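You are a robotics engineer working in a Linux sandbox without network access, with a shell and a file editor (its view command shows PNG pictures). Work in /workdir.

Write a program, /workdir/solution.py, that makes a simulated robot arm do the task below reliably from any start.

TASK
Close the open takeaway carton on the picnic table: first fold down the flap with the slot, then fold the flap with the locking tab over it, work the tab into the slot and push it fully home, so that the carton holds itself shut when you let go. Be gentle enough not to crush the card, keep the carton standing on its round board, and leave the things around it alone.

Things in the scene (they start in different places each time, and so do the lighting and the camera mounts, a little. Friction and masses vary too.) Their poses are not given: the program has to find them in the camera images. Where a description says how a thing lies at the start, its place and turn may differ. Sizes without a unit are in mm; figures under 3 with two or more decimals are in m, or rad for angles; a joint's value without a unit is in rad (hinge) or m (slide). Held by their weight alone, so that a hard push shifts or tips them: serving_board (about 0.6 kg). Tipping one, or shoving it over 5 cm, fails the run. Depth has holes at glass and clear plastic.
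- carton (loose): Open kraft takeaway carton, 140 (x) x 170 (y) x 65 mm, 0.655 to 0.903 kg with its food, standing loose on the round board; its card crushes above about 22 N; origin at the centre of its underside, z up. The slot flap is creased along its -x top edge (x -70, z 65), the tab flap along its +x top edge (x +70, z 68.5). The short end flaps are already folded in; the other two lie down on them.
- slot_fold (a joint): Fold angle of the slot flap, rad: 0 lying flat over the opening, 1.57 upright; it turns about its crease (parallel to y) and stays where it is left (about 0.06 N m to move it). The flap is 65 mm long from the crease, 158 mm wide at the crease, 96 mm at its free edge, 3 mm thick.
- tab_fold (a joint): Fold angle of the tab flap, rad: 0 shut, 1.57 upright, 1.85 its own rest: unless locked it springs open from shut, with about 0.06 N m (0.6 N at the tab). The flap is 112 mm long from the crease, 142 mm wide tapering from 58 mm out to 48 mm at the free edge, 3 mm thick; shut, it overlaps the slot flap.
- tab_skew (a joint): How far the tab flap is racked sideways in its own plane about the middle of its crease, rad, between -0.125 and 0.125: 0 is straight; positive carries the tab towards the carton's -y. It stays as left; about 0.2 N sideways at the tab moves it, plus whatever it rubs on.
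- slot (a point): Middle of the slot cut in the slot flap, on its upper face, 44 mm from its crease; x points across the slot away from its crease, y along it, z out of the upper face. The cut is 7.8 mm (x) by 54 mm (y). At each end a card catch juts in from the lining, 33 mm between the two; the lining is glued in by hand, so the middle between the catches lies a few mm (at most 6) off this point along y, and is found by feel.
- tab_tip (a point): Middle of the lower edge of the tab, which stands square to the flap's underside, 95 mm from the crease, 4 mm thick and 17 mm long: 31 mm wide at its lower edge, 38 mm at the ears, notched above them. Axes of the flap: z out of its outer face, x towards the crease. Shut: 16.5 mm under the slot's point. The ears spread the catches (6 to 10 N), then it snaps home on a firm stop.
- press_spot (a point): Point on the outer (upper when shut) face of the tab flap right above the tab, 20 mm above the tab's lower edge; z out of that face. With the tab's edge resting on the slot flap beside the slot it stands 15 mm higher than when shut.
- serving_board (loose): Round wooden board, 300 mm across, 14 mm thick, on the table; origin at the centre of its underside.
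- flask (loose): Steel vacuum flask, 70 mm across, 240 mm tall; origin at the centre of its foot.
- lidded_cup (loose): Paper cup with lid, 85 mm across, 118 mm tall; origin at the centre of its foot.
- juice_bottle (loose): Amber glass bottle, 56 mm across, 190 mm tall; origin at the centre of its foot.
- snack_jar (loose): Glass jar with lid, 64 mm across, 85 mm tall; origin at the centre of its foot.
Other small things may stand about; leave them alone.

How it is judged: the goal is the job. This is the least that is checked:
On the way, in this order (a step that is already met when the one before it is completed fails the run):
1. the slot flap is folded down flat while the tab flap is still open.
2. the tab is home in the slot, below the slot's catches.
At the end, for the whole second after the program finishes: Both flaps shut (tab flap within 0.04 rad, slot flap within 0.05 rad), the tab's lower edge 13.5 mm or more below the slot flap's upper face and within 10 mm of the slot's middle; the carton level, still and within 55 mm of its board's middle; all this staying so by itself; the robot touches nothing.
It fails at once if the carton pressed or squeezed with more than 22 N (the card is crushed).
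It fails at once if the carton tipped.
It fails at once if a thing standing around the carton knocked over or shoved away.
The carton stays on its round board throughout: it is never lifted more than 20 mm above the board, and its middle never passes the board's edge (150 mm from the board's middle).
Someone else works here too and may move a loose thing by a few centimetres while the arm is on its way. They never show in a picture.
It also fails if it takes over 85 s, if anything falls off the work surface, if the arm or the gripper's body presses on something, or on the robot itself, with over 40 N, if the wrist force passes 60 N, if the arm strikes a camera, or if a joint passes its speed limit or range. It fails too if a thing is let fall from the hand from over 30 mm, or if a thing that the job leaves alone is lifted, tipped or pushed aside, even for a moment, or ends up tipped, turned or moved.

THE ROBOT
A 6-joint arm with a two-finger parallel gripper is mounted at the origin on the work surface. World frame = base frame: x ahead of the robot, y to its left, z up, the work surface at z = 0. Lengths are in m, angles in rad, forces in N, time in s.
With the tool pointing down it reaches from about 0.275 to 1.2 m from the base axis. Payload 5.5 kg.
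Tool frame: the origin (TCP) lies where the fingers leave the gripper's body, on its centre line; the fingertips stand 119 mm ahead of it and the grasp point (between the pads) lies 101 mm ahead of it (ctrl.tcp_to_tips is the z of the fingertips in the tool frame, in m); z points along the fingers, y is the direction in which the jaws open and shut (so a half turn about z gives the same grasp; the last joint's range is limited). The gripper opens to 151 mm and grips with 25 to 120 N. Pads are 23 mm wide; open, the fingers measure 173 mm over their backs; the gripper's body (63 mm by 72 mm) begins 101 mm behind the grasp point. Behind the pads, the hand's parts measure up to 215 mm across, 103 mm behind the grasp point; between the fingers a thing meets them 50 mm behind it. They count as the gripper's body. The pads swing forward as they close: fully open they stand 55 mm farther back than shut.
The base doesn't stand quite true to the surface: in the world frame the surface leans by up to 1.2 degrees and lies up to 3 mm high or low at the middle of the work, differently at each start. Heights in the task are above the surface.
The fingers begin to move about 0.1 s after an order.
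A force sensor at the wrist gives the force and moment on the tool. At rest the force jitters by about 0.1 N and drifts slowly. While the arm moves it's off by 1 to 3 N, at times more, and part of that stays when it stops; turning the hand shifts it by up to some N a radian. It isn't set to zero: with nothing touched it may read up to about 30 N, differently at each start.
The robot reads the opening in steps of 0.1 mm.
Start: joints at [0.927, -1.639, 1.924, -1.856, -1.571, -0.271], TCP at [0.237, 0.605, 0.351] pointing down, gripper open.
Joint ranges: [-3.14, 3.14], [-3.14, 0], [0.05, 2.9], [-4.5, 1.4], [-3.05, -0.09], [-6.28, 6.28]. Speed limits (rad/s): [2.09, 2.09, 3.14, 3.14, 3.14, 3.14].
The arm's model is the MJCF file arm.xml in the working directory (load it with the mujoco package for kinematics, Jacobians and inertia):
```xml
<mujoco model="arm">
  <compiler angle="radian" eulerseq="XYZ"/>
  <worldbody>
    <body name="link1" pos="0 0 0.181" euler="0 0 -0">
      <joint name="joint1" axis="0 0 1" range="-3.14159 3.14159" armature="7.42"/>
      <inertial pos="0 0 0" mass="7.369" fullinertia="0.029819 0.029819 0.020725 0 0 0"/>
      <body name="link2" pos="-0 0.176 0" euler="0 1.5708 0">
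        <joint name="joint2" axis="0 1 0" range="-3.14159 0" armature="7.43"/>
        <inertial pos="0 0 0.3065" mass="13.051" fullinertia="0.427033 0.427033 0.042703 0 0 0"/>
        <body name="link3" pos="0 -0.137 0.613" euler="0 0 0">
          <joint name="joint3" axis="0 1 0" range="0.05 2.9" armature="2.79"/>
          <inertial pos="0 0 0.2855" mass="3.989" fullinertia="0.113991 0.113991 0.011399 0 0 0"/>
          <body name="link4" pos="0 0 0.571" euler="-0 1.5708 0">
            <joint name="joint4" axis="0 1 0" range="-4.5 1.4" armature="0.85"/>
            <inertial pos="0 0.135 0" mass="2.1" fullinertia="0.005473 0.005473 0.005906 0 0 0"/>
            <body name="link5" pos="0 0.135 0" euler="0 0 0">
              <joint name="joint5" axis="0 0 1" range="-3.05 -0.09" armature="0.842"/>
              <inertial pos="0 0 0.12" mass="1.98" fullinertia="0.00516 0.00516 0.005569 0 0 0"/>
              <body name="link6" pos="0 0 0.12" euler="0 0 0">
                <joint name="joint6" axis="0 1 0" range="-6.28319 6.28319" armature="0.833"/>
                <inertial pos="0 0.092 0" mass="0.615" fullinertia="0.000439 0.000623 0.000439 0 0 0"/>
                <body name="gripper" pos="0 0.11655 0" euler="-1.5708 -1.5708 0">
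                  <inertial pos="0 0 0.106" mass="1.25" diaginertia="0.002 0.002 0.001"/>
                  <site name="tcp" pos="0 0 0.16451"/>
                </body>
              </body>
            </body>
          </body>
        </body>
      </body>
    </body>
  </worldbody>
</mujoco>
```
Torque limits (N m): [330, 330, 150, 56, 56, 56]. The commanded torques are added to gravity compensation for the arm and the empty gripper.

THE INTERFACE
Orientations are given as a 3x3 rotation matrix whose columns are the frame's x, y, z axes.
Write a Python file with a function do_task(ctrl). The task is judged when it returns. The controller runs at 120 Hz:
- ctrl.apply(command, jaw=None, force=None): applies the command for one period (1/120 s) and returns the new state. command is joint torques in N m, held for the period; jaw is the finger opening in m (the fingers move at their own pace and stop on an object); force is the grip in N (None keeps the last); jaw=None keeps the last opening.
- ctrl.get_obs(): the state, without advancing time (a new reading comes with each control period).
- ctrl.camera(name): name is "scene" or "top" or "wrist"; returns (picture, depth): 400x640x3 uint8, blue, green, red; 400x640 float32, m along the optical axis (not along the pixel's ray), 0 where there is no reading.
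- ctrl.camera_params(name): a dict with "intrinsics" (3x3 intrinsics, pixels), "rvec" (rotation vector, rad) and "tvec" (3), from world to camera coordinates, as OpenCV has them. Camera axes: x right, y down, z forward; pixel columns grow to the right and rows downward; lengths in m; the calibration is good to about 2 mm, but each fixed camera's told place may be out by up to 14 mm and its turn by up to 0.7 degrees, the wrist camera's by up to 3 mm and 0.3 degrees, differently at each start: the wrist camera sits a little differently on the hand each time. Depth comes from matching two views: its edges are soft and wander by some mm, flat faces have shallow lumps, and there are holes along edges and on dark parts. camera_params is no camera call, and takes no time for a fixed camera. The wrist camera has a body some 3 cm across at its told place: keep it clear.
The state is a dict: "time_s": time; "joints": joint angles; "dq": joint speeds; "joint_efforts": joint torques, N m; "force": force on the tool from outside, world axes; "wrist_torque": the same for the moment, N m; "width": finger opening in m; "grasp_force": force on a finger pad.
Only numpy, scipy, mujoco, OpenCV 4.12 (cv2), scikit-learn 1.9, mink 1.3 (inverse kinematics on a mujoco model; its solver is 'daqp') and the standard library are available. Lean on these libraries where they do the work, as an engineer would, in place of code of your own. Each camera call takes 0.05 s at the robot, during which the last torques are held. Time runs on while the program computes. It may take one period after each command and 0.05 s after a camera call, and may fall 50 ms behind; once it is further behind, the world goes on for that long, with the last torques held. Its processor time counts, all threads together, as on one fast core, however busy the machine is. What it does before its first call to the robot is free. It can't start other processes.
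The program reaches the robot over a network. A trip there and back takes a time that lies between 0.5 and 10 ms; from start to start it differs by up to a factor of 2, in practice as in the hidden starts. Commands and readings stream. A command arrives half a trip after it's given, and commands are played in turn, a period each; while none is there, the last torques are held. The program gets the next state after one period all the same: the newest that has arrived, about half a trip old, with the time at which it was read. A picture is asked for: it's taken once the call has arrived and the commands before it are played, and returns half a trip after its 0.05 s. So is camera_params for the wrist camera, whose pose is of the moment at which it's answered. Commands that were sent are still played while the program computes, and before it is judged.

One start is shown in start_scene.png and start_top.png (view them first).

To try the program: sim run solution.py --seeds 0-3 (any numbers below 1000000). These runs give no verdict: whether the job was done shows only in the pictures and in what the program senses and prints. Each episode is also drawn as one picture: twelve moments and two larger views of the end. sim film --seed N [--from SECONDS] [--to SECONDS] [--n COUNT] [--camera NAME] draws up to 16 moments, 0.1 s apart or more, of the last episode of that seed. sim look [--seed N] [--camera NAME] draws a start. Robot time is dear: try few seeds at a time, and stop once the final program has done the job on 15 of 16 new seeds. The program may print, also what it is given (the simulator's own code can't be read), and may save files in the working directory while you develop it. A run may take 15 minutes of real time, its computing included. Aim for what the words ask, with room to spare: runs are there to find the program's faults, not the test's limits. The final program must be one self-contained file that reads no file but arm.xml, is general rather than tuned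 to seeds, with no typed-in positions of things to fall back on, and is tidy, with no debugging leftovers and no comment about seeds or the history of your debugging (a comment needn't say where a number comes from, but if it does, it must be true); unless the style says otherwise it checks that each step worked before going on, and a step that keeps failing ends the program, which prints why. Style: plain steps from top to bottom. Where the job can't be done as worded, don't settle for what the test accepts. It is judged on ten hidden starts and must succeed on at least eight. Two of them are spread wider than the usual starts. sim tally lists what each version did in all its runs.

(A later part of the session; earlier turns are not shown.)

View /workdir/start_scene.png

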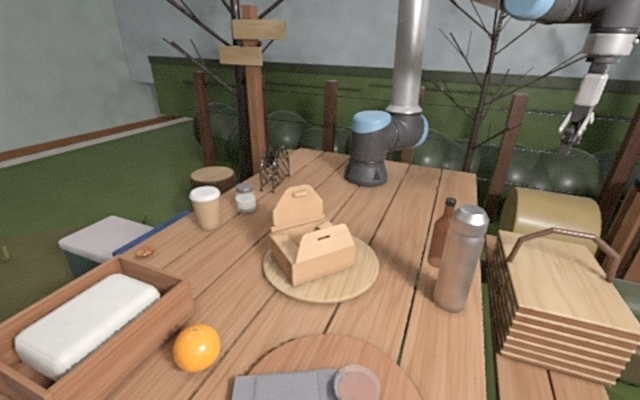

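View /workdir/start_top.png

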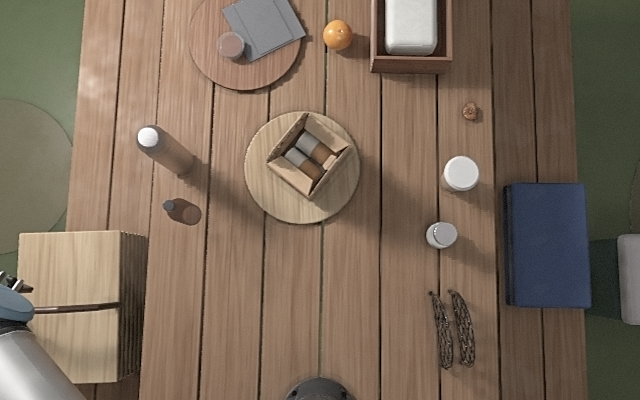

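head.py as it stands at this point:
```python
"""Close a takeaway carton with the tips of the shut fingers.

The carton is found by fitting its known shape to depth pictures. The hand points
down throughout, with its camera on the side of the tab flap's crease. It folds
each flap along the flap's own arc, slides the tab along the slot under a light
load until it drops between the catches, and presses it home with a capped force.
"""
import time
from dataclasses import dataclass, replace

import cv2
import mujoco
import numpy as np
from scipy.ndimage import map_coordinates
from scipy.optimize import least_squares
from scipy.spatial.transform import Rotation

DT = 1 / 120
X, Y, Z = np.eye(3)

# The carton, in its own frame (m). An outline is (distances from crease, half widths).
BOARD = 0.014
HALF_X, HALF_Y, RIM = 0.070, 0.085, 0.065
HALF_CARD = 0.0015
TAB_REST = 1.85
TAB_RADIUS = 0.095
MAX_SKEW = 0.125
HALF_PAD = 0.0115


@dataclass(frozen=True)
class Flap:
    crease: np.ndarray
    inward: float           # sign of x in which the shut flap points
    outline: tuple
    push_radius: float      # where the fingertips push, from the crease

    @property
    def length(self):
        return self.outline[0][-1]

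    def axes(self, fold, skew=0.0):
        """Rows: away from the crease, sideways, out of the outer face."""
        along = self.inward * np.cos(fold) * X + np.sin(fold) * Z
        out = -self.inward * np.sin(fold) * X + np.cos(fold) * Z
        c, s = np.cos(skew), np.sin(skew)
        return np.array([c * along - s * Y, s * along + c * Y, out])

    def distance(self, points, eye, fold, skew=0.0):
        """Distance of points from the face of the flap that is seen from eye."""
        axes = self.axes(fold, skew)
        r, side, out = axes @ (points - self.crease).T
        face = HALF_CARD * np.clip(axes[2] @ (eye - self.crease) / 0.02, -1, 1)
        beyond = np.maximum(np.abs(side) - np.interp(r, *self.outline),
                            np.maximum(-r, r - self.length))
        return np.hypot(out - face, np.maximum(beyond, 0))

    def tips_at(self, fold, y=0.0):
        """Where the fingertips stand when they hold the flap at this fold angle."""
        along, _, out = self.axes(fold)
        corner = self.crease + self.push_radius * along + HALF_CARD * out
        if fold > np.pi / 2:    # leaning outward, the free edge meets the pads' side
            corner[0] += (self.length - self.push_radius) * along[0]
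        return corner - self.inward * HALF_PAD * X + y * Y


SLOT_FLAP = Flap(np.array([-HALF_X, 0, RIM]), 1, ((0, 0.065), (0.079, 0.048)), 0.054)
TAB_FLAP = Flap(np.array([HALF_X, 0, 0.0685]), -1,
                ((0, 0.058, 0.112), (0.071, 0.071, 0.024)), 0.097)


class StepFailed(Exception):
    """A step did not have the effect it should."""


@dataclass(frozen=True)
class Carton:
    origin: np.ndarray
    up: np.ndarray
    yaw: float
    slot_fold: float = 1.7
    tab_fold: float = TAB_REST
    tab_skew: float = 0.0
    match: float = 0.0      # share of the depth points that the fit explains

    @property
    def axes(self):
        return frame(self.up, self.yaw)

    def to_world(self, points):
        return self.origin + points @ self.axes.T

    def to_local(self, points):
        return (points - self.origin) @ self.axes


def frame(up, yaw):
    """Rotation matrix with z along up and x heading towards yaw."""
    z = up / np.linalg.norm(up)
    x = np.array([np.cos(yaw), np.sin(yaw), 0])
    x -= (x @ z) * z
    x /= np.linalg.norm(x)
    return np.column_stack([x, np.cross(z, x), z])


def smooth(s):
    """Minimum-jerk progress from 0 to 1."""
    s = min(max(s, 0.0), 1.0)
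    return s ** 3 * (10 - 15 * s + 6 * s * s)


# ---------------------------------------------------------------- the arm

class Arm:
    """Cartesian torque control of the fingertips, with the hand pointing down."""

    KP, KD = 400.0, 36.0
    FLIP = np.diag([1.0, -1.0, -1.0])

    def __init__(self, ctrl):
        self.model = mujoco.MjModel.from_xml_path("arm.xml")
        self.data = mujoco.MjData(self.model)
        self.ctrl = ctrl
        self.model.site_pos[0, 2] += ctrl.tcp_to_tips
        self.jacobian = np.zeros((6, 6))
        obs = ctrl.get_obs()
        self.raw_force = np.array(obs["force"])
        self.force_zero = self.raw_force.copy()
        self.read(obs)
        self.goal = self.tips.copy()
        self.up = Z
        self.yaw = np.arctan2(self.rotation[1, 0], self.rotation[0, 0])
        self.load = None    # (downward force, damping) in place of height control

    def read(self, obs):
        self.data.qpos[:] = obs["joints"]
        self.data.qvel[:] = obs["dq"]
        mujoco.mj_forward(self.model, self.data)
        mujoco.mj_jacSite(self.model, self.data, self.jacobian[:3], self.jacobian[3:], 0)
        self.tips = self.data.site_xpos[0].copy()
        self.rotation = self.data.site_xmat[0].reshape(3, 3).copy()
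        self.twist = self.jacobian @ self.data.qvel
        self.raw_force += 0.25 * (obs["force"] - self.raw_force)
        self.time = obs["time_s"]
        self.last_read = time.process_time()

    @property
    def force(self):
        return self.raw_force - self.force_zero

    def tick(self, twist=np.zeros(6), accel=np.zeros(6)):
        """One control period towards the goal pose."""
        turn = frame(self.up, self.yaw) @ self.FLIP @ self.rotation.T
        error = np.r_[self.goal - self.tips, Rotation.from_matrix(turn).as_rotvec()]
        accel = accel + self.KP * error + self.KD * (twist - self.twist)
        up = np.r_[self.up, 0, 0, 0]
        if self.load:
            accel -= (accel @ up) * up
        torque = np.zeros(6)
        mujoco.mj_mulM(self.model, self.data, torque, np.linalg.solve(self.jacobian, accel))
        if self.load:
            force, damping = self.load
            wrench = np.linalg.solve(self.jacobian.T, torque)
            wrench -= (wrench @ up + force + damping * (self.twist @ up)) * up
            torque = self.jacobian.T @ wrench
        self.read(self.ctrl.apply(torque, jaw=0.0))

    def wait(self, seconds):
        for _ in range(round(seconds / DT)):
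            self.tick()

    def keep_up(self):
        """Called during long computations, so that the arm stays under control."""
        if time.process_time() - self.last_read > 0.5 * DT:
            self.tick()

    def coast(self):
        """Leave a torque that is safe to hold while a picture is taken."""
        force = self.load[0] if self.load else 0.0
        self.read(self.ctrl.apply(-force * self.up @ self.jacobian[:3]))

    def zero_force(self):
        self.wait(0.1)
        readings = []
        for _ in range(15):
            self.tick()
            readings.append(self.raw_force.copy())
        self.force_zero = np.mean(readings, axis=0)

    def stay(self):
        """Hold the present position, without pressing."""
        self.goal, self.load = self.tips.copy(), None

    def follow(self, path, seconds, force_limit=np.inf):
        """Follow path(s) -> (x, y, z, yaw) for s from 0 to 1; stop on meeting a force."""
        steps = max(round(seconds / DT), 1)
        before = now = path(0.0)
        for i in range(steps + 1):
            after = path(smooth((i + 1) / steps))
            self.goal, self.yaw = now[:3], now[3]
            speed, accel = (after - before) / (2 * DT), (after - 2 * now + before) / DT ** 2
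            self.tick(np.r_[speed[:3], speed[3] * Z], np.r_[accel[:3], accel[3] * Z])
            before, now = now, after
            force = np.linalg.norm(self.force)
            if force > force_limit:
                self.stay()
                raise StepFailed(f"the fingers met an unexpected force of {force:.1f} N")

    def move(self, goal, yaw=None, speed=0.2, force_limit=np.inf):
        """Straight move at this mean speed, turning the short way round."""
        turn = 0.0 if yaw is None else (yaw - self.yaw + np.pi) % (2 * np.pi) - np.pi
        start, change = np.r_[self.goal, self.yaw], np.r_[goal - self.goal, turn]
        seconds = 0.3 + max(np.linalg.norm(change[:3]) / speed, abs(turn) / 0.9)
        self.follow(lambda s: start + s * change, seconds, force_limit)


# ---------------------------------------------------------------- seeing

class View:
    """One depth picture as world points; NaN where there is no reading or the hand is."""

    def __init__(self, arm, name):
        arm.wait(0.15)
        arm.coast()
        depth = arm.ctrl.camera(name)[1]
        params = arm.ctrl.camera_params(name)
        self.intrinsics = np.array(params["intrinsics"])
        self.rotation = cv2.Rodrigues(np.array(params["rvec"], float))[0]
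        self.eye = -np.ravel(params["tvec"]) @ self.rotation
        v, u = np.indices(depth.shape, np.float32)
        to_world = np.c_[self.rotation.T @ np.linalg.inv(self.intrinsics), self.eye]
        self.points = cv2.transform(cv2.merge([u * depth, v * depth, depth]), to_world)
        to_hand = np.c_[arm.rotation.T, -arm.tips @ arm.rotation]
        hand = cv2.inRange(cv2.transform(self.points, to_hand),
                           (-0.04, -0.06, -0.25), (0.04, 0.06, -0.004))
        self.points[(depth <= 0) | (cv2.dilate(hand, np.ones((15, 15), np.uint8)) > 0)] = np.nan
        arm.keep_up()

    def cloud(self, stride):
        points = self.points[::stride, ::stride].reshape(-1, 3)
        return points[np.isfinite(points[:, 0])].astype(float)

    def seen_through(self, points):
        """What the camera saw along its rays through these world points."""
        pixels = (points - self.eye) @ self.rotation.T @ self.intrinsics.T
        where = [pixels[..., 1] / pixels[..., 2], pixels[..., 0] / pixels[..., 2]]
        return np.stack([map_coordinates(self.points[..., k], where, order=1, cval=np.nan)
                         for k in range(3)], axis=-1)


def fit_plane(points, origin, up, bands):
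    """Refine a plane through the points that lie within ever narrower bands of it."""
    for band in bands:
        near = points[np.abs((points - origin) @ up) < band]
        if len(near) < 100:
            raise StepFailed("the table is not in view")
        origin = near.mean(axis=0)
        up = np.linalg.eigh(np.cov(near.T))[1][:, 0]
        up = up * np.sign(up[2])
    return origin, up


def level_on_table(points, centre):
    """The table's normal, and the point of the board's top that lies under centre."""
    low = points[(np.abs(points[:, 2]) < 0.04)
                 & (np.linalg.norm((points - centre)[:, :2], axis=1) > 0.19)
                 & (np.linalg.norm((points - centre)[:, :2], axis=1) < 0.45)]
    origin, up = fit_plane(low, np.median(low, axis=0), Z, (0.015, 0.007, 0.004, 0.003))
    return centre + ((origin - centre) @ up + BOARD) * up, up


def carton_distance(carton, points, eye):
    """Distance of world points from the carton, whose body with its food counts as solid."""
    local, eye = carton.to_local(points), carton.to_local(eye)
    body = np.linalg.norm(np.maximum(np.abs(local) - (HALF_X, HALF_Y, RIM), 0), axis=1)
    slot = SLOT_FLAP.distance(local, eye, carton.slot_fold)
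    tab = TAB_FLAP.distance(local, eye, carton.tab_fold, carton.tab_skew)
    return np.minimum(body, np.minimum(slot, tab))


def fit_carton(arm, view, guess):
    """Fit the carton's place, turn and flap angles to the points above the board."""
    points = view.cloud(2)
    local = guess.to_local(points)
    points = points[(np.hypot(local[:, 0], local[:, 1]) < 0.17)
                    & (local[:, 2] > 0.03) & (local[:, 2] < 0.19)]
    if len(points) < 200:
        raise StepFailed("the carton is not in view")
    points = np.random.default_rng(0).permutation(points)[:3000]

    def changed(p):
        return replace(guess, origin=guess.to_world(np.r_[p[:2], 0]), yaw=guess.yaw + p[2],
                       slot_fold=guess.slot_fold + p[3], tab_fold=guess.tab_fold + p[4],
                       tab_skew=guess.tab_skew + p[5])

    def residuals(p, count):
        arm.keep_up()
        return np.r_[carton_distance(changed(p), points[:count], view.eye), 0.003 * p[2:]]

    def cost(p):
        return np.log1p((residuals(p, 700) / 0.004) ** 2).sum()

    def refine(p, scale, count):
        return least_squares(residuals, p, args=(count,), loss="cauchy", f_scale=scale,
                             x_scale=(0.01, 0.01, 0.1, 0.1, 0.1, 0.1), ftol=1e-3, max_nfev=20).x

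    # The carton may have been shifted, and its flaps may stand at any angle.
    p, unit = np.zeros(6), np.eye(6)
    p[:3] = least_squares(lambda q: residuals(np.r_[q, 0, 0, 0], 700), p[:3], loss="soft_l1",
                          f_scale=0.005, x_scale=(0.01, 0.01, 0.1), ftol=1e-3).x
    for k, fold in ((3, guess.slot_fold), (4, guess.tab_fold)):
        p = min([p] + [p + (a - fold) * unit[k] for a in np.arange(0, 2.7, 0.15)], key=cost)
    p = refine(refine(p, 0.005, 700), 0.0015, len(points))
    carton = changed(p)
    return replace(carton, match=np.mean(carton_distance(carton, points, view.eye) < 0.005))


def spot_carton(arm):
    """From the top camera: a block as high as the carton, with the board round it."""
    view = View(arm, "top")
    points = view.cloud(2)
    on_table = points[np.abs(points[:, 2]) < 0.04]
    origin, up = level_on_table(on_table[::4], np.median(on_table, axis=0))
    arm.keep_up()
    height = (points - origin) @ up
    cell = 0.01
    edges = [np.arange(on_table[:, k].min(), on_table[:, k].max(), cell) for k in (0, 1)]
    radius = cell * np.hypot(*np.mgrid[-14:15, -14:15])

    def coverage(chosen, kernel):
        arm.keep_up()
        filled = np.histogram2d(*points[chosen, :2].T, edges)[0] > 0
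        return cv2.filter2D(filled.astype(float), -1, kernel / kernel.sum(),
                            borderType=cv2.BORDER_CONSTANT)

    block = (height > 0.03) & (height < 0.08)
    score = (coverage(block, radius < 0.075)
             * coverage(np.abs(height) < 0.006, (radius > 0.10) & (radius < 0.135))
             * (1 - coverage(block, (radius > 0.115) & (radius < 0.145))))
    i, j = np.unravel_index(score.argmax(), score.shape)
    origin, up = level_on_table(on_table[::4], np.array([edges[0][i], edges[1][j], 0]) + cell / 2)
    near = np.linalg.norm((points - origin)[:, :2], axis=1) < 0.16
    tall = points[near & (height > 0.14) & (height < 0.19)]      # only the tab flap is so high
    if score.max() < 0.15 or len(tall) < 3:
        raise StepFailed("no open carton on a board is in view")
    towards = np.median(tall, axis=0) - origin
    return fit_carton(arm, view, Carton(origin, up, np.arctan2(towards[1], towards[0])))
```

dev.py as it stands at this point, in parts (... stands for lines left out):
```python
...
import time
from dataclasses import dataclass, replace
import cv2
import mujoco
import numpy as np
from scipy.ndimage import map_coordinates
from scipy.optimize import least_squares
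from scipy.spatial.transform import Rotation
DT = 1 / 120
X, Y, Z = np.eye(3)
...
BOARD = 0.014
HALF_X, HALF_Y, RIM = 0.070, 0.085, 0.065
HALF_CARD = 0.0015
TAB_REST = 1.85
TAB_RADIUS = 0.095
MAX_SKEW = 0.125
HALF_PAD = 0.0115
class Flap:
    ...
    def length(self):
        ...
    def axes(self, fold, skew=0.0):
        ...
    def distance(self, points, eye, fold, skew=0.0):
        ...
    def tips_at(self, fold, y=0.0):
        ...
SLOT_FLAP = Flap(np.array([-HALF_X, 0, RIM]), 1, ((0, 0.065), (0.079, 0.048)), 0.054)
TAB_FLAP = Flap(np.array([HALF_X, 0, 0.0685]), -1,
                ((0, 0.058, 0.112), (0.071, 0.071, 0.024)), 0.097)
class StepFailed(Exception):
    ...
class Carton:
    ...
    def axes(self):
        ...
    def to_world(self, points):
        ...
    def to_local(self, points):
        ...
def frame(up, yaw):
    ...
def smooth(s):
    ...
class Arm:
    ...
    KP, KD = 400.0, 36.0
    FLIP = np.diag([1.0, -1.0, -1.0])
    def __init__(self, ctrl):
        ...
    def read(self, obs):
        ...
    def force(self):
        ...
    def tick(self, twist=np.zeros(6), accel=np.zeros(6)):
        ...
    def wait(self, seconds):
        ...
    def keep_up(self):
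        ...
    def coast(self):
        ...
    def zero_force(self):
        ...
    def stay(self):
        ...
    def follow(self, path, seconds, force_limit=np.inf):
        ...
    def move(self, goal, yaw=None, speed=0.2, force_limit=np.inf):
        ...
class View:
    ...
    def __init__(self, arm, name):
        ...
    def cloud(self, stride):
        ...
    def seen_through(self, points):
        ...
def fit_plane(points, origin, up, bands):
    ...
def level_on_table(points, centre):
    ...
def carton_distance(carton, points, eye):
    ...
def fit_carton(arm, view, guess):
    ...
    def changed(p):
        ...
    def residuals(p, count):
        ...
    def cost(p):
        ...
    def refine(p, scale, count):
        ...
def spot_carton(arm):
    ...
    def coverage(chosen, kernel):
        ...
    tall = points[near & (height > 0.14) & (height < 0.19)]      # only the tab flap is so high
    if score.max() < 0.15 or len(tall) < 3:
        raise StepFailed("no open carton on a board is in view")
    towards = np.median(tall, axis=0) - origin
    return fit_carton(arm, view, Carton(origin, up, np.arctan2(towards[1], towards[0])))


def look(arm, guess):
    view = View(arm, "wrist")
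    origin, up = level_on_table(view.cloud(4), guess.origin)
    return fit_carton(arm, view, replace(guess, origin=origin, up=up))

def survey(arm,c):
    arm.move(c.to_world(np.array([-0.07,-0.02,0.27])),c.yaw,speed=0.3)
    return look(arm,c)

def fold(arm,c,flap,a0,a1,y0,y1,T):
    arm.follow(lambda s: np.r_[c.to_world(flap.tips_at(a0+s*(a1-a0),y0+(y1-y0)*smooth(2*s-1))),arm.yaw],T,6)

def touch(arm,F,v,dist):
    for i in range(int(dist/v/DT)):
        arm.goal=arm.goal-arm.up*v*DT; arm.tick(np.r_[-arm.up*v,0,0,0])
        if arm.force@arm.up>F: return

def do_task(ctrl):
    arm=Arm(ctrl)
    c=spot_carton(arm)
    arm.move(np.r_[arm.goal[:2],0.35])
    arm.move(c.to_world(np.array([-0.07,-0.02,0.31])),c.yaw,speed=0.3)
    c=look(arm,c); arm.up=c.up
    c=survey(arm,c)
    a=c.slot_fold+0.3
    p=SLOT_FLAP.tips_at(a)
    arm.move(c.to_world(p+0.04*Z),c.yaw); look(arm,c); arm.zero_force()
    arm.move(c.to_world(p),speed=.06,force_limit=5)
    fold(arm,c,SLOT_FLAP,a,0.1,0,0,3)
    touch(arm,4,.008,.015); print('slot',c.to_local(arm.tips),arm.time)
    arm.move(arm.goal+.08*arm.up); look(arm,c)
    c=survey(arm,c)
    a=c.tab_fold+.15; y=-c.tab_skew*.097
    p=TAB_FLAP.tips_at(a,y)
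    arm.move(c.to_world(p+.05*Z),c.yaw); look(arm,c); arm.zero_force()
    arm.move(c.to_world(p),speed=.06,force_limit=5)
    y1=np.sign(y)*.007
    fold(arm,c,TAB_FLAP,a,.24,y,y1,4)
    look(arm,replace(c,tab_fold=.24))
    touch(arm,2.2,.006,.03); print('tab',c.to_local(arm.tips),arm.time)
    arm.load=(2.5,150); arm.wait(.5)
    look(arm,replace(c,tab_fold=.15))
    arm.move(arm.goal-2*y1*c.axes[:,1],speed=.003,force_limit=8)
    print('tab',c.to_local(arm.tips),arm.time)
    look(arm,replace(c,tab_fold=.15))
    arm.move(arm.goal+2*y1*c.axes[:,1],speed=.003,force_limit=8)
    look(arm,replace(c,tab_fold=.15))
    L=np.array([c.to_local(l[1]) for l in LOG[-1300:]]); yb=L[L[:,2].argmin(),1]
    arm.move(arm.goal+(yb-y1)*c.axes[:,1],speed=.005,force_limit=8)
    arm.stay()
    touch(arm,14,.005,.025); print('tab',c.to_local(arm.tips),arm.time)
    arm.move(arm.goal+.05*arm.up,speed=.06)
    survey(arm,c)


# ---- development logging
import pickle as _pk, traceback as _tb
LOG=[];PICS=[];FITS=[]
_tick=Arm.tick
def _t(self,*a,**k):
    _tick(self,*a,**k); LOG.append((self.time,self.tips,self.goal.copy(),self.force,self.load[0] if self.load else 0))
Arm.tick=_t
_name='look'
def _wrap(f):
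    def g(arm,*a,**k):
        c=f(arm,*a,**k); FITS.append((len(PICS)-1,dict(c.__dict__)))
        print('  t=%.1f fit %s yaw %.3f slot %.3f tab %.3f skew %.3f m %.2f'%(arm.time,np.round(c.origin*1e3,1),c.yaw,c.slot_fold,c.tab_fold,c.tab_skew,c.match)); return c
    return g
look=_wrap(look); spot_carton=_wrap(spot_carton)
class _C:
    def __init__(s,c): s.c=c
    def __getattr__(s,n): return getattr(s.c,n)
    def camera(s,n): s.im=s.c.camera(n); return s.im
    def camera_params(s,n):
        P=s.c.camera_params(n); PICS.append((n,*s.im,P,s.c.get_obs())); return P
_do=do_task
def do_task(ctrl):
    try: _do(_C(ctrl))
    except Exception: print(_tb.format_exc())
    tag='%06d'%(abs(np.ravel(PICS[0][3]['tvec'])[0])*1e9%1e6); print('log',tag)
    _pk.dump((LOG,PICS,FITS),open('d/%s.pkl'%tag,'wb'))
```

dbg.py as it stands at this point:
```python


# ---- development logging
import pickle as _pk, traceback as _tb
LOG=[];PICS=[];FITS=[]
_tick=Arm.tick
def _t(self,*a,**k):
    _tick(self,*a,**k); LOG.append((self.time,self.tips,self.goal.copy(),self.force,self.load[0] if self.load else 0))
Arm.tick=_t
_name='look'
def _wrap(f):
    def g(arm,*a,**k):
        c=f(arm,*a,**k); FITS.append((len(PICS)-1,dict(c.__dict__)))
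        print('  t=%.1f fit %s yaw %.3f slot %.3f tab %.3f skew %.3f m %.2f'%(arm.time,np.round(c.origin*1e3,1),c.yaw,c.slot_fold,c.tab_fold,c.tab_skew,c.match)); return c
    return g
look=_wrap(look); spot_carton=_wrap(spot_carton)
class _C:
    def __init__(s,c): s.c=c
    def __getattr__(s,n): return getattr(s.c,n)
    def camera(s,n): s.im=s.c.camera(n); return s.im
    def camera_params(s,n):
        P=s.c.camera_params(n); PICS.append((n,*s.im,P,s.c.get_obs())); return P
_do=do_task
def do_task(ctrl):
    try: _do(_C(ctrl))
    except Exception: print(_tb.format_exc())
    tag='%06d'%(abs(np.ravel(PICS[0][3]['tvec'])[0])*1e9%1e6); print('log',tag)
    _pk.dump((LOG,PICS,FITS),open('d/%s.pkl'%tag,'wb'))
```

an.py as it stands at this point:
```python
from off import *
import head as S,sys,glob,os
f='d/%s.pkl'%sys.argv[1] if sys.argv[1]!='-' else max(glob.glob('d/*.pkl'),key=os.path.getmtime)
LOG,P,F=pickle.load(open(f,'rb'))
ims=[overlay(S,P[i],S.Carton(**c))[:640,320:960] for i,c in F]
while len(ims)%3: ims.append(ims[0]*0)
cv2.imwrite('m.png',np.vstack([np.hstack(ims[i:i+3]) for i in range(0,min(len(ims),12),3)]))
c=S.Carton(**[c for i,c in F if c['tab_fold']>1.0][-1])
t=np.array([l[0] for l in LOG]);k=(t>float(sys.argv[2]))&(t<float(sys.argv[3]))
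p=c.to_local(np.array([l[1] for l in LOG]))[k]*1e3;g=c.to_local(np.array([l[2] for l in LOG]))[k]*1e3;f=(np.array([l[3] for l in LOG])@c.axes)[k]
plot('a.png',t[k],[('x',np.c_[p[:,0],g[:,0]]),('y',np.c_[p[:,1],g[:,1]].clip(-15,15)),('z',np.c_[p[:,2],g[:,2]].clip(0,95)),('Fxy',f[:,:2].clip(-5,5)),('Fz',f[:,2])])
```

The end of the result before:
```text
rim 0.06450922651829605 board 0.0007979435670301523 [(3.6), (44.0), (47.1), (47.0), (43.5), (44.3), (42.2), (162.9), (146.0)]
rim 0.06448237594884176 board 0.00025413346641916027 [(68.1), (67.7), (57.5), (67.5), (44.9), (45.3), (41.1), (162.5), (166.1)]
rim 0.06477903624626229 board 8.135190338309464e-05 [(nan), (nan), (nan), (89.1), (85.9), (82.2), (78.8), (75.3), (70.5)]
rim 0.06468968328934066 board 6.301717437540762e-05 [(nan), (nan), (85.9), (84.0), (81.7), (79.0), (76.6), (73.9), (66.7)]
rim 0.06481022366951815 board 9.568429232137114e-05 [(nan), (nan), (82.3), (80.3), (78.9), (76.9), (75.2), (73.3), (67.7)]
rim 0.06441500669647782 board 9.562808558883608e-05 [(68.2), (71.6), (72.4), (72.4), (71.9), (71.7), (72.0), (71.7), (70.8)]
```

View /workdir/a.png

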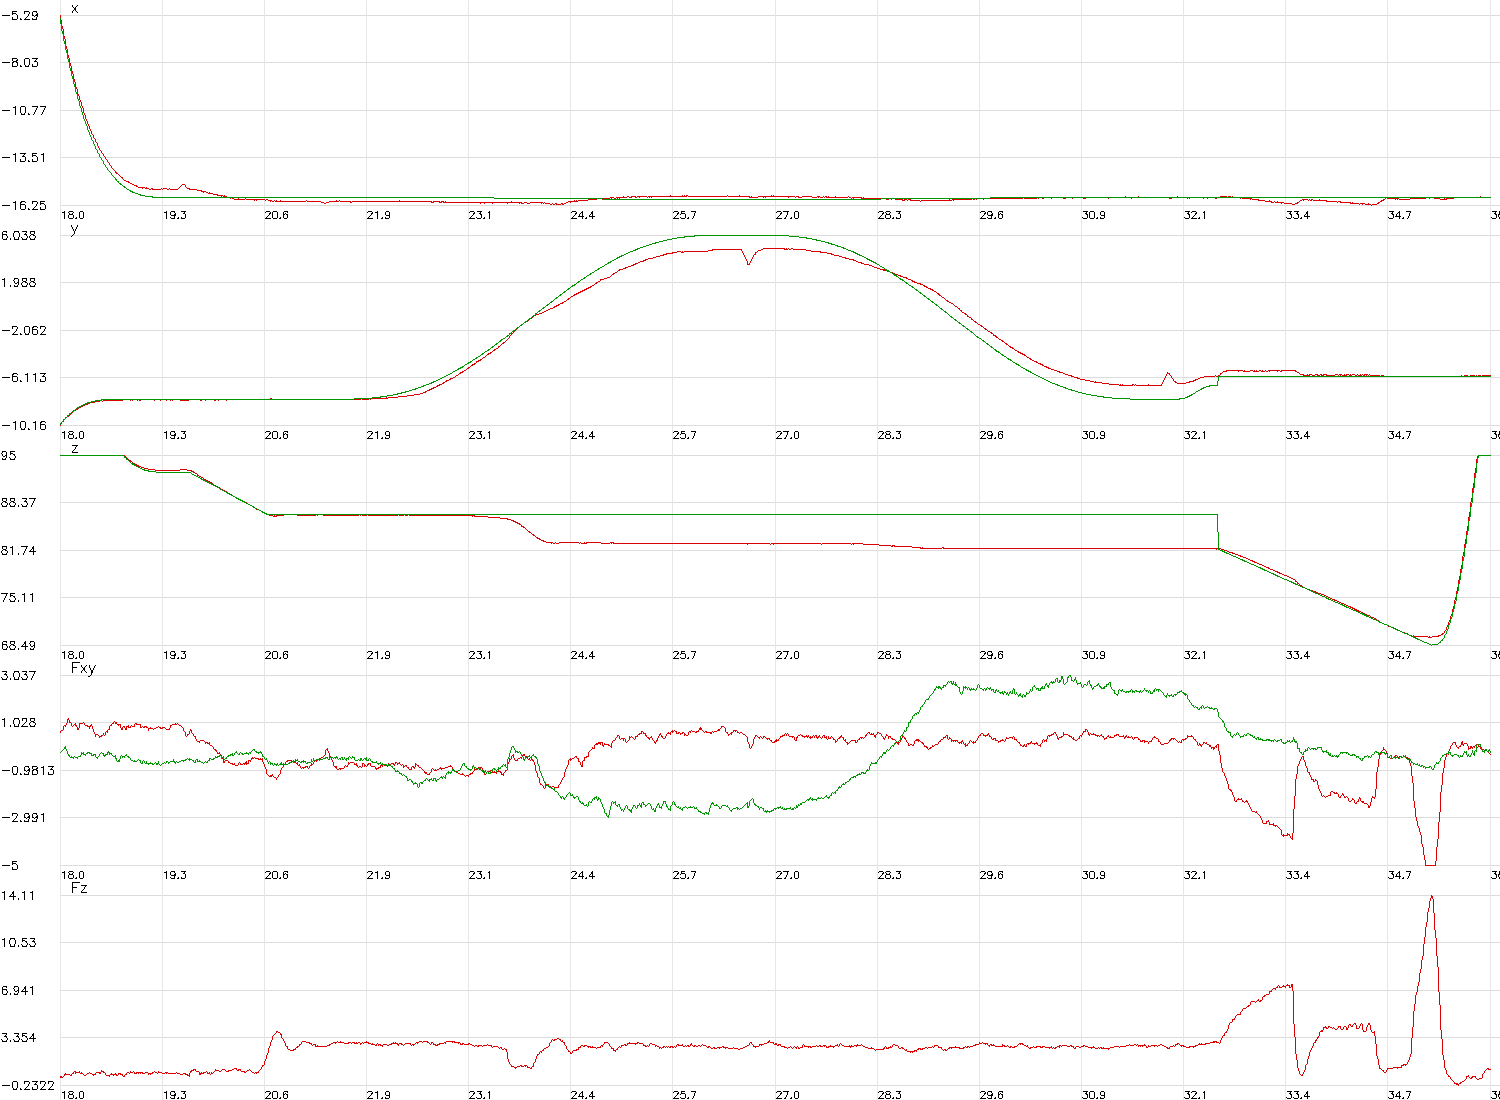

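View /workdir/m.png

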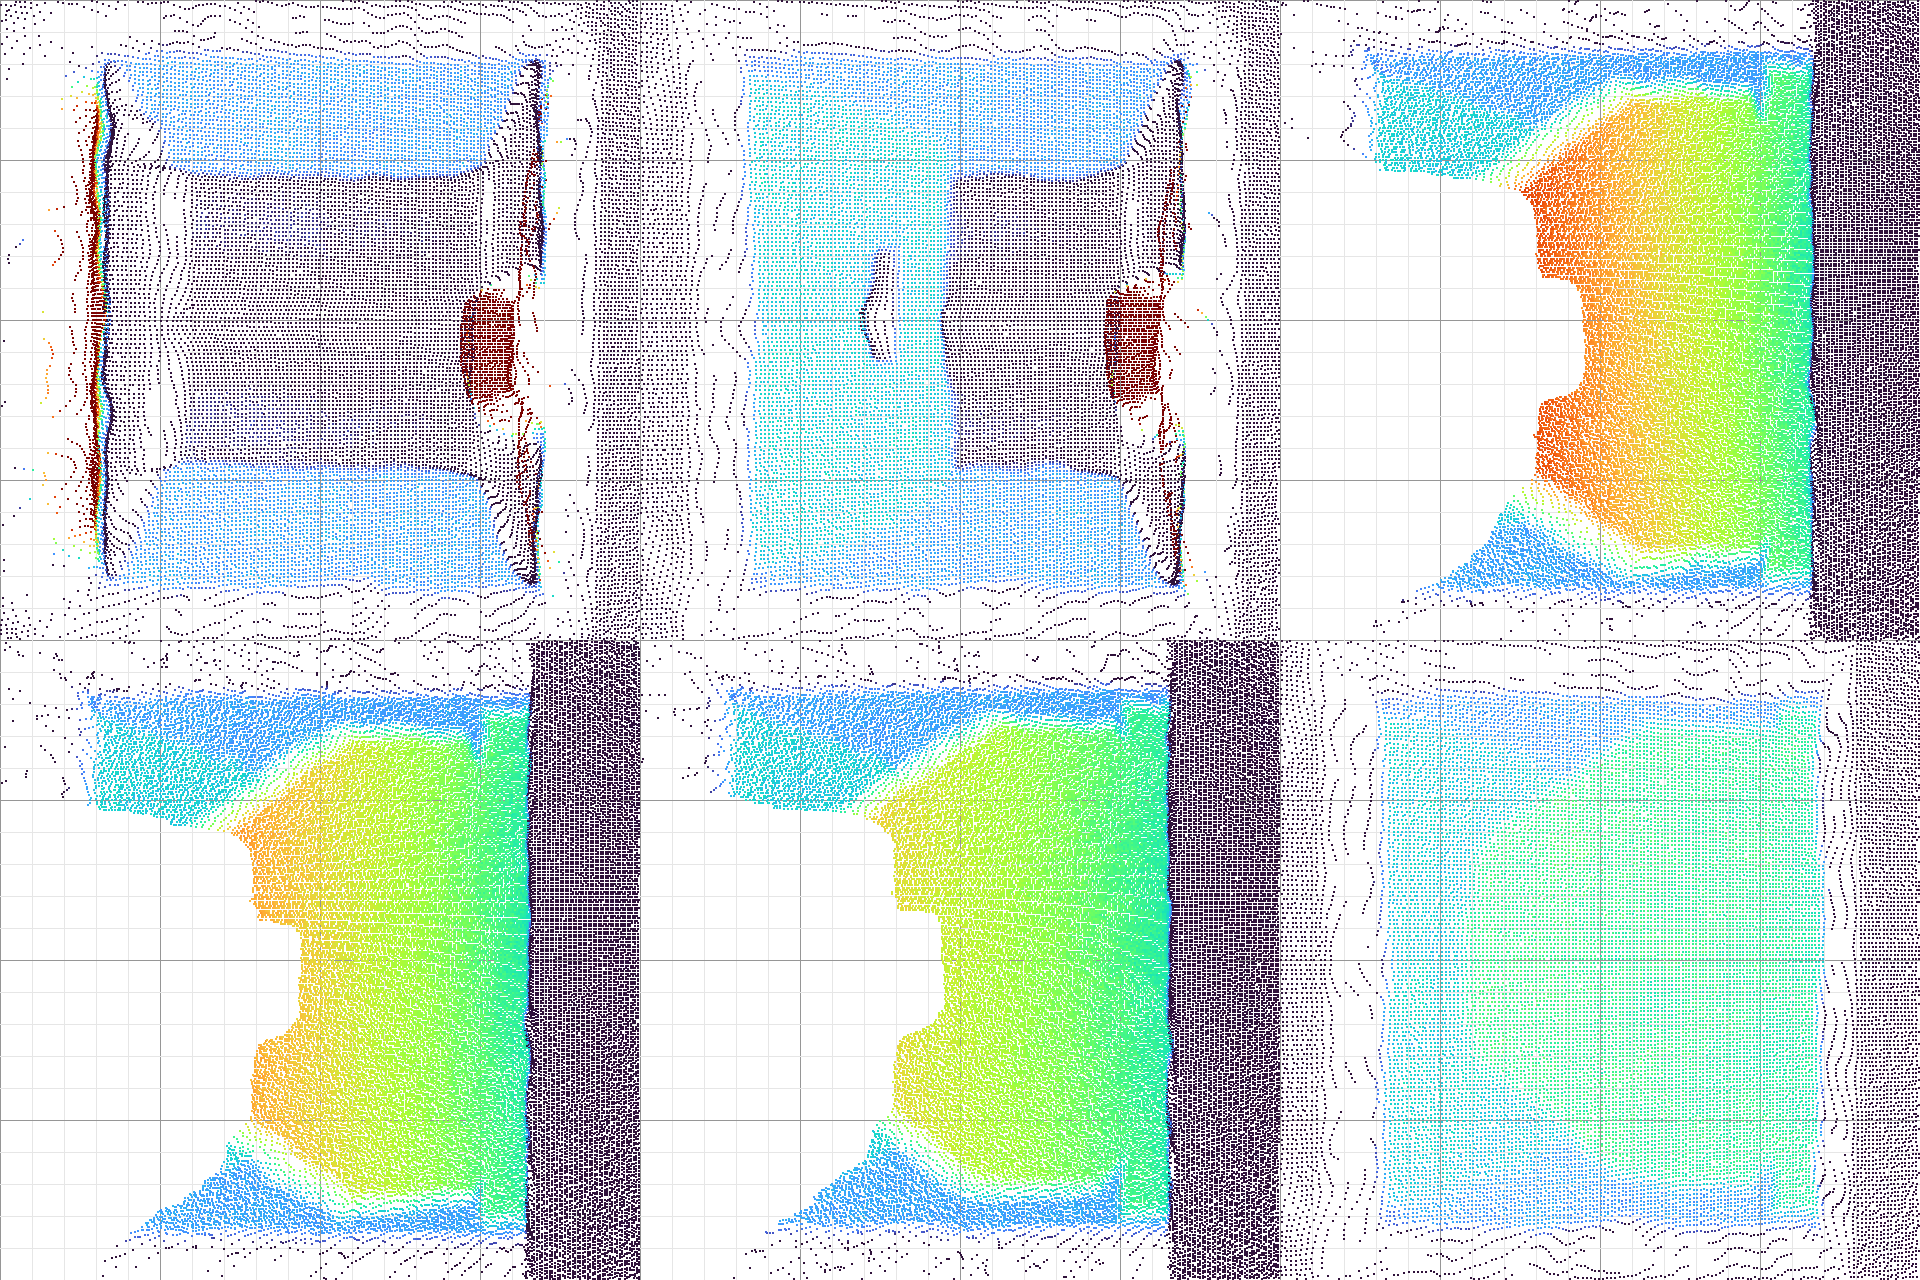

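```bash
cd /workdir; python - <<'E'
s=open('head.py').read()
def rep(a,b):
    global s
    assert s.count(a)==1,a
    s=s.replace(a,b)
rep("from scipy.ndimage import map_coordinates\n","")
rep("HALF_CARD = 0.0015","CARD = 0.003")
rep("""MAX_SKEW = 0.125
HALF_PAD = 0.0115
""","""MAX_SKEW = 0.125
HOME_ABOVE_FLAT = 0.0035    # shut tab flap over the flat slot flap
TAB_TRAVEL = 0.015          # from resting on the slot flap to home

HALF_PAD = 0.0115
CLEAR_HEIGHT = 0.23         # fingertips over the board, clear of upright flaps

# Downward forces (N); the card crushes at about 22.
SLIDE_FORCE, FLATTEN_FORCE, TRY_FORCE, SEAT_FORCE, MAX_FORCE = 2.5, 4.0, 5.0, 10.0, 16.0

ATTEMPTS = 4
LAST_ATTEMPT_TIME = 62.0    # s; a later attempt could not finish
""")
rep("face = HALF_CARD * np.clip(axes[2] @ (eye - self.crease) / 0.02, -1, 1)","face = CARD * np.clip(0.5 + axes[2] @ (eye - self.crease) / 0.04, 0, 1)")
rep("""        corner = self.crease + self.push_radius * along + HALF_CARD * out
""","""        corner = self.crease + self.push_radius * along + CARD * out
""")
rep("corner[0] += (self.length - self.push_radius) * along[0]","corner += (self.length - self.push_radius) * (along - Z)")
rep("0.024)), 0.097)","0.024)), TAB_RADIUS)")
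a=s.index("\n    def seen_through"); b=s.index("\n\ndef fit_plane"); s=s[:a]+s[b:]
rep("tab_skew=guess.tab_skew + p[5])","tab_skew=np.clip(guess.tab_skew + p[5], -MAX_SKEW, MAX_SKEW))")
rep('''        force = self.load[0] if self.load else 0.0
        self.read(self.ctrl.apply(-force * self.up @ self.jacobian[:3]))
''','''        self.read(self.ctrl.apply(np.zeros(6)))
''')
rep('''force_limit=np.inf):
        """Follow path(s) -> (x, y, z, yaw) for s from 0 to 1; stop on meeting a force."""''','''force_limit=np.inf, until=None):
        """Follow path(s) -> (x, y, z, yaw) for s from 0 to 1; True if until() ended it."""''')
rep('''N")

    def move(self, goal, yaw=None, speed=0.2, force_limit=np.inf):''','''N")
            if until and until():
                return True
        return False

    def move(self, goal, yaw=None, speed=0.2, force_limit=np.inf, until=None):''')
rep('''        self.follow(lambda s: start + s * change, seconds, force_limit)
''','''        return self.follow(lambda s: start + s * change, seconds, force_limit, until)

    def press(self, enough, reach, speed=0.006):
        """Creep down on a stiff spring until enough(force); the load is left on."""
        stiffness, damping = 7000.0, 450.0
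        level = self.tips @ self.up - (self.load[0] / stiffness if self.load else 0.0)
        for _ in range(round(reach / speed / DT)):
            level -= speed * DT
            spring = stiffness * (self.tips @ self.up - level)
            self.load = (spring, damping)
            self.tick()
            felt = self.force @ self.up
            if enough(felt):
                self.load = (min(spring, felt), damping)
                return
            if max(spring - damping * speed, np.linalg.norm(self.force)) > MAX_FORCE:
                self.stay()
                raise StepFailed(f"the flap does not give under {felt:.1f} N")
        self.stay()
        raise StepFailed("the fingers met no flap to press on")
''')
rep('''    low = points[(np.abs(points[:, 2]) < 0.04)
                 & (np.linalg.norm((points - centre)[:, :2], axis=1) > 0.19)
                 & (np.linalg.norm((points - centre)[:, :2], axis=1) < 0.45)]
''','''    distance = np.linalg.norm((points - centre)[:, :2], axis=1)
    low = points[(np.abs(points[:, 2]) < 0.04) & (distance > 0.19) & (distance < 0.45)]
''')
s+='''
def look(arm, guess):
    """Fit the carton to a new wrist picture; returns the carton and the picture."""
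    view = View(arm, "wrist")
    origin, up = level_on_table(view.cloud(4), guess.origin)
    return fit_carton(arm, view, replace(guess, origin=origin, up=up)), view


def tab_offset(view, carton):
    """How far the tab stands along the carton's y, seen while its flap is open."""
    local = carton.to_local(view.cloud(1))
    r, side, out = TAB_FLAP.axes(carton.tab_fold) @ (local - TAB_FLAP.crease).T
    tab = side[(np.abs(r - TAB_RADIUS) < 0.008) & (np.abs(side) < 0.04)
               & (out < -0.007) & (out > -0.02)]
    if len(tab) < 30:
        raise StepFailed("the tab is not in view")
    return np.percentile(tab, [5, 95]).mean()


# ---------------------------------------------------------------- motions

def rise(arm, carton):
    """Let go gently and go straight up until clear of the flaps."""
    arm.stay()
    height = CLEAR_HEIGHT - carton.to_local(arm.tips)[2]
    if height > 0.005:
        arm.move(arm.goal + height * arm.up, speed=0.15)


def survey(arm, carton, x=-0.04, height=0.32):
    """Look down on the carton with the fingertips at this x and height over it."""
    for _ in range(ATTEMPTS):
        arm.move(carton.to_world(np.array([x, -0.02, height])), carton.yaw, speed=0.3)
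        expected = carton
        carton, view = look(arm, expected)
        if carton.match > 0.85 and np.linalg.norm(carton.origin - expected.origin) < 0.015:
            return carton, view
    raise StepFailed("the wrist camera finds no carton standing still")


def stand_behind(arm, carton, flap, fold, y=0.0):
    """Lower the fingertips behind a flap, after a last look that the carton is still there."""
    place = flap.tips_at(fold, y)
    arm.move(carton.to_world(np.r_[place[:2], CLEAR_HEIGHT]), carton.yaw)
    arm.move(carton.to_world(place + 0.05 * Z))
    seen, _ = look(arm, carton)
    if np.linalg.norm(seen.origin - carton.origin) > 0.012:
        raise StepFailed("the carton has moved")
    arm.zero_force()
    arm.move(carton.to_world(place), speed=0.06, force_limit=5.0)


def fold_flap(arm, carton, flap, start, end, y=0.0):
    """Carry a flap round its crease, so that the fingertips hardly slide on it."""
    def path(s):
        return np.r_[carton.to_world(flap.tips_at(start + s * (end - start), y)), arm.yaw]

    arm.follow(path, 0.5 + (start - end) / 0.6, force_limit=6.0)


# ---------------------------------------------------------------- steps

def close_slot_flap(arm, carton):
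    """Fold the slot flap flat; returns the carton and the flap's height as the fingers felt it."""
    carton, _ = survey(arm, carton)
    start = max(carton.slot_fold, 0.3) + 0.3
    stand_behind(arm, carton, SLOT_FLAP, start)
    fold_flap(arm, carton, SLOT_FLAP, start, 0.14)
    arm.press(lambda force: force > FLATTEN_FORCE, reach=0.02)
    flat = carton.to_local(arm.tips)[2]
    rise(arm, carton)
    carton, _ = survey(arm, carton, height=CLEAR_HEIGHT)
    if abs(carton.slot_fold) > 0.05:
        raise StepFailed(f"the slot flap stands at {carton.slot_fold:.2f} rad")
    return carton, flat


def feel_for_gap(arm, carton, flat):
    """Set the tab down and slide it along the slot until it drops between the catches."""
    def height():
        return carton.to_local(arm.tips)[2]

    arm.press(lambda force: force > TRY_FORCE, reach=0.035)
    resting = height()
    if resting < flat + HOME_ABOVE_FLAT + TAB_TRAVEL - 0.003:
        return
    arm.load = (SLIDE_FORCE, 150.0)
    arm.wait(0.2)
    x, y, z = carton.to_local(arm.tips)
    for end in np.copysign(1, y) * np.array([-0.009, 0.011, -0.012]):
        if arm.move(carton.to_world(np.array([x, end, z])), speed=0.003, force_limit=8.0,
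                    until=lambda: height() < resting - 0.0018):
            arm.goal = arm.tips.copy()
            arm.wait(0.4)
            return
    raise StepFailed("the tab found no gap between the catches")


def lock_tab_flap(arm, carton, flat):
    """Fold the tab flap over, work the tab into the slot, press it home and let go."""
    carton, _ = survey(arm, carton)
    tab = TAB_FLAP.crease + TAB_RADIUS * TAB_FLAP.axes(carton.tab_fold)[0]
    carton, view = survey(arm, carton, x=tab[0] - 0.12, height=0.28)
    if carton.tab_fold > 1.0:
        y = tab_offset(view, carton)
    else:                   # the flap hides its tab
        y = -TAB_RADIUS * carton.tab_skew
    start = max(carton.tab_fold, 0.3) + 0.14
    stand_behind(arm, carton, TAB_FLAP, start, y)
    fold_flap(arm, carton, TAB_FLAP, start, 0.23, y)

    feel_for_gap(arm, carton, flat)

    home = flat + HOME_ABOVE_FLAT
    arm.press(lambda force: force > SEAT_FORCE and carton.to_local(arm.tips)[2] < home + 0.002,
              reach=0.025, speed=0.005)
    arm.wait(0.3)

    rise(arm, carton)
    carton, _ = survey(arm, carton, x=-0.08, height=CLEAR_HEIGHT)
    if abs(carton.tab_fold) > 0.03:
        raise StepFailed(f"let go, the tab flap stands at {carton.tab_fold:.2f} rad")
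    return carton


def attempt(arm, name, step, recover=None):
    """Run a step, trying again if it fails, and return its result."""
    for _ in range(ATTEMPTS):
        try:
            return step()
        except StepFailed as failure:
            print(f"Trying to {name}: {failure}.")
        if recover:
            recover()
        if arm.time > LAST_ATTEMPT_TIME:
            break
    raise StepFailed(f"could not {name}")


def do_task(ctrl):
    arm = Arm(ctrl)
    try:
        carton = attempt(arm, "find the carton", lambda: spot_carton(arm))

        arm.move(np.r_[arm.goal[:2], 0.35])     # above everything on the table

        carton, flat = attempt(arm, "fold the slot flap", lambda: close_slot_flap(arm, carton),
                               recover=lambda: rise(arm, carton))

        carton = attempt(arm, "lock the tab flap", lambda: lock_tab_flap(arm, carton, flat),
                         recover=lambda: rise(arm, carton))

        print(f"The carton holds itself shut (tab flap at {carton.tab_fold:.3f} rad).")
    except StepFailed as failure:
        print(f"Giving up: {failure}.")
    arm.wait(0.2)
    arm.coast()
'''
s=s.replace("        self.up = Z\n","").replace("frame(self.up, self.yaw)\n\n    def to_world","@@")
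a=s.index("class Arm"); b=s.index("# ---------------------------------------------------------------- seeing")
A=s[a:b].replace("self.tips @ self.up","self.tips[2]").replace("self.force @ self.up","self.force[2]").replace("frame(self.up,","frame(Z,").replace("        up = np.r_[self.up, 0, 0, 0]\n","").replace("accel -= (accel @ up) * up","accel[2] = 0.0").replace("wrench -= (wrench @ up + force + damping * (self.twist @ up)) * up","wrench[2] = -force - damping * self.twist[2]")
s=(s[:a]+A+s[b:]).replace("@@","frame(self.up, self.yaw)\n\n    def to_world").replace("arm.up","Z")
open('solution.py','w').write(s)
d=open('dbg.py').read()
d=d.replace("c=f(arm,*a,**k);","r=f(arm,*a,**k); c=r[0] if isinstance(r,tuple) else r;").replace("return c\n","return r\n")
d+='''
_to=tab_offset
def tab_offset(*a):
    y=_to(*a); print('  tab y %.1f'%(y*1e3)); return y
_pr=Arm.press
def _p(self,*a,**k):
    n=len(LOG); c=Carton(**FITS[-2][1]); p0=c.to_local(self.tips)
    try: _pr(self,*a,**k)
    finally: print('  t=%.1f press'%self.time,np.round(p0*1e3,1),np.round(c.to_local(self.tips)*1e3,1),'peak before end %.1f'%max([0]+[l[3][2] for l in LOG[n:-70]]))
Arm.press=_p
'''
open('dbg.py','w').write(d)
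E
sed -i 's/import head as S/import solution as S/' an.py
cat solution.py dbg.py > dev.py; sim run dev.py --seeds 2-5
```

```text
seed 2: ran (34.68 s, 0.06 s of it while the program computed)
  peaks (forces smoothed over 0.04 s; joint_speed as a share of its limit): {'wrist_N': 10.55, 'joint_speed': 0.38}
  printed:
      t=0.3 fit [607.4  -8.8  20.5] yaw -1.403 slot 1.464 tab 1.756 skew 0.033 m 0.91
      t=4.7 fit [592.2  -7.5  13.3] yaw -1.423 slot 1.463 tab 1.776 skew 0.052 m 0.94
      t=5.3 fit [592.6  -7.9  13.2] yaw -1.419 slot 1.471 tab 1.777 skew 0.056 m 0.95
      t=7.1 fit [592.5  -8.6  13.2] yaw -1.422 slot 1.460 tab 1.777 skew 0.056 m 0.99
      t=13.1 press [-28.    0.3  75.8] [-27.9  -0.   68.3] peak before end 1.2
      t=15.1 fit [592.   -8.   13.2] yaw -1.423 slot -0.001 tab 1.771 skew 0.023 m 0.95
      t=16.0 fit [591.2  -7.5  13.3] yaw -1.427 slot 0.000 tab 1.782 skew 0.014 m 0.95
      t=16.7 fit [591.9  -7.2  13.2] yaw -1.423 slot 0.001 tab 1.785 skew 0.028 m 0.95
      tab y -5.0
      t=18.5 fit [594.8  -7.6  13.5] yaw -1.422 slot 0.000 tab 1.762 skew 0.047 m 0.97
      t=24.3 press [-9.9 -4.9 93.2] [-10.7  -4.9  87.7] peak before end 0.9
      t=30.6 press [-11.1   3.5  84.2] [-11.    3.4  71.4] peak before end 6.6
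      t=33.1 fit [592.1  -6.7  13.2] yaw -1.429 slot 0.012 tab 0.012 skew -0.043 m 0.99
    The carton holds itself shut (tab flap at 0.012 rad).
    log 037689
seed 3: ran (34.48 s, 0.05 s of it while the program computed)
  peaks (forces smoothed over 0.04 s; joint_speed as a share of its limit): {'wrist_N': 10.56, 'joint_speed': 0.5}
  printed:
      t=0.3 fit [617.6  -7.1  19.8] yaw 0.070 slot 0.025 tab 1.506 skew -0.027 m 0.94
      t=4.2 fit [615.9   2.1  16.8] yaw 0.047 slot 1.724 tab 1.486 skew 0.089 m 0.95
      t=6.0 fit [616.6   0.7  15.9] yaw 0.042 slot 1.730 tab 1.486 skew 0.089 m 0.99
      t=12.9 press [-27.9  -0.1  75.8] [-28.3  -0.   65.1] peak before end 0.9
      t=15.0 fit [615.7   1.7  16.5] yaw 0.044 slot -0.004 tab 1.494 skew 0.052 m 0.95
      t=15.9 fit [615.9   2.7  16.8] yaw 0.048 slot -0.002 tab 1.484 skew 0.040 m 0.96
      t=16.7 fit [613.8   1.3  16.5] yaw 0.035 slot -0.004 tab 1.504 skew 0.013 m 0.96
      tab y -1.9
      t=18.5 fit [616.7   3.9  16.8] yaw 0.041 slot 0.002 tab 1.505 skew 0.036 m 0.96
      t=24.4 press [-10.2  -2.   93.3] [-10.8  -2.   84.4] peak before end 1.0
      t=30.4 press [-11.2   4.7  80.9] [-11.4   4.7  68.6] peak before end 6.8
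      t=32.9 fit [615.6   1.8  16.3] yaw 0.059 slot -0.001 tab 0.007 skew -0.069 m 0.99
    The carton holds itself shut (tab flap at 0.007 rad).
    log 215329
seed 4: ran (34.96 s)
  peaks (forces smoothed over 0.04 s; joint_speed as a share of its limit): {'wrist_N': 10.84, 'joint_speed': 0.59}
  printed:
      t=0.3 fit [542.9 -71.9   3.6] yaw 2.406 slot 1.846 tab 1.653 skew 0.125 m 0.92
      t=4.4 fit [549.9 -76.2  14.7] yaw 2.425 slot 1.811 tab 1.721 skew 0.125 m 0.95
      t=6.2 fit [550.4 -75.6  14. ] yaw 2.418 slot 1.803 tab 1.721 skew 0.125 m 0.99
      t=12.5 press [-28.6  -0.3  75.7] [-28.2  -0.2  69.6] peak before end 0.9
      t=14.6 fit [549.6 -75.3  14.5] yaw 2.419 slot 0.000 tab 1.717 skew 0.125 m 0.94
      t=15.4 fit [549.9 -76.5  14.7] yaw 2.417 slot 0.001 tab 1.725 skew 0.125 m 0.95
      t=16.2 fit [550.  -76.   14.6] yaw 2.414 slot -0.001 tab 1.725 skew 0.125 m 0.95
      tab y -9.2
      t=17.9 fit [547.4 -76.8  15.1] yaw 2.418 slot -0.002 tab 1.701 skew 0.125 m 0.97
      t=23.4 press [-10.   -9.2  93. ] [-10.6  -9.2  88.9] peak before end 0.8
      t=30.9 press [-10.9   4.7  85.1] [-10.8   4.7  72.9] peak before end 7.1
      t=33.5 fit [548.7 -77.   14.4] yaw 2.421 slot 0.011 tab 0.010 skew 0.125 m 0.99
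    The carton holds itself shut (tab flap at 0.010 rad).
    log 461547
seed 5: ran (37.91 s)
  peaks (forces smoothed over 0.04 s; joint_speed as a share of its limit): {'wrist_N': 11.42, 'joint_speed': 0.58}
  printed:
      t=0.3 fit [488.2  -2.2   3.4] yaw -0.557 slot 1.267 tab 1.904 skew 0.014 m 0.87
      t=3.9 fit [487.6  -5.3  13.2] yaw -0.544 slot 1.237 tab 1.942 skew 0.053 m 0.94
      t=5.6 fit [490.7  -5.7  12.6] yaw -0.547 slot 1.325 tab 2.839 skew 0.125 m 0.99
      t=11.0 press [-28.7   0.   75.5] [-28.2  -0.1  67.7] peak before end 1.2
      t=13.1 fit [487.5  -6.   12.8] yaw -0.546 slot -0.006 tab 1.944 skew 0.026 m 0.95
      t=14.0 fit [487.2  -6.1  13.2] yaw -0.548 slot -0.004 tab 1.943 skew 0.027 m 0.94
      t=14.7 fit [488.2  -5.   13.1] yaw -0.555 slot -0.006 tab 1.943 skew 0.037 m 0.95
      tab y -5.3
      t=16.6 fit [507.3   9.2  13.3] yaw -0.345 slot -0.024 tab 1.867 skew 0.009 m 1.00
    Trying to lock the tab flap: the carton has moved.
      t=18.4 fit [487.5  -6.   13.2] yaw -0.542 slot -0.006 tab 1.938 skew 0.040 m 0.95
      t=19.2 fit [488.1  -4.8  13.1] yaw -0.549 slot -0.005 tab 1.942 skew 0.037 m 0.95
      tab y -6.2
      t=21.1 fit [495.3   1.5  13.2] yaw -0.507 slot -0.010 tab 1.925 skew -0.086 m 0.99
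      t=27.3 press [-10.4  -6.2  93.1] [-10.6  -6.2  86.5] peak before end 0.9
      t=33.9 press [-10.9   3.3  83.2] [-10.6   3.2  71. ] peak before end 8.1
      t=36.4 fit [486.8  -4.7  12.8] yaw -0.553 slot -0.003 tab 0.006 skew -0.038 m 0.99
    The carton holds itself shut (tab flap at 0.006 rad).
    log 670693
seed 2 drawn, picture: /workdir/pics/film_6_2.png
seed 3 drawn, picture: /workdir/pics/film_6_3.png
seed 4 drawn, picture: /workdir/pics/film_6_4.png
seed 5 drawn, picture: /workdir/pics/film_6_5.png
4 run
```

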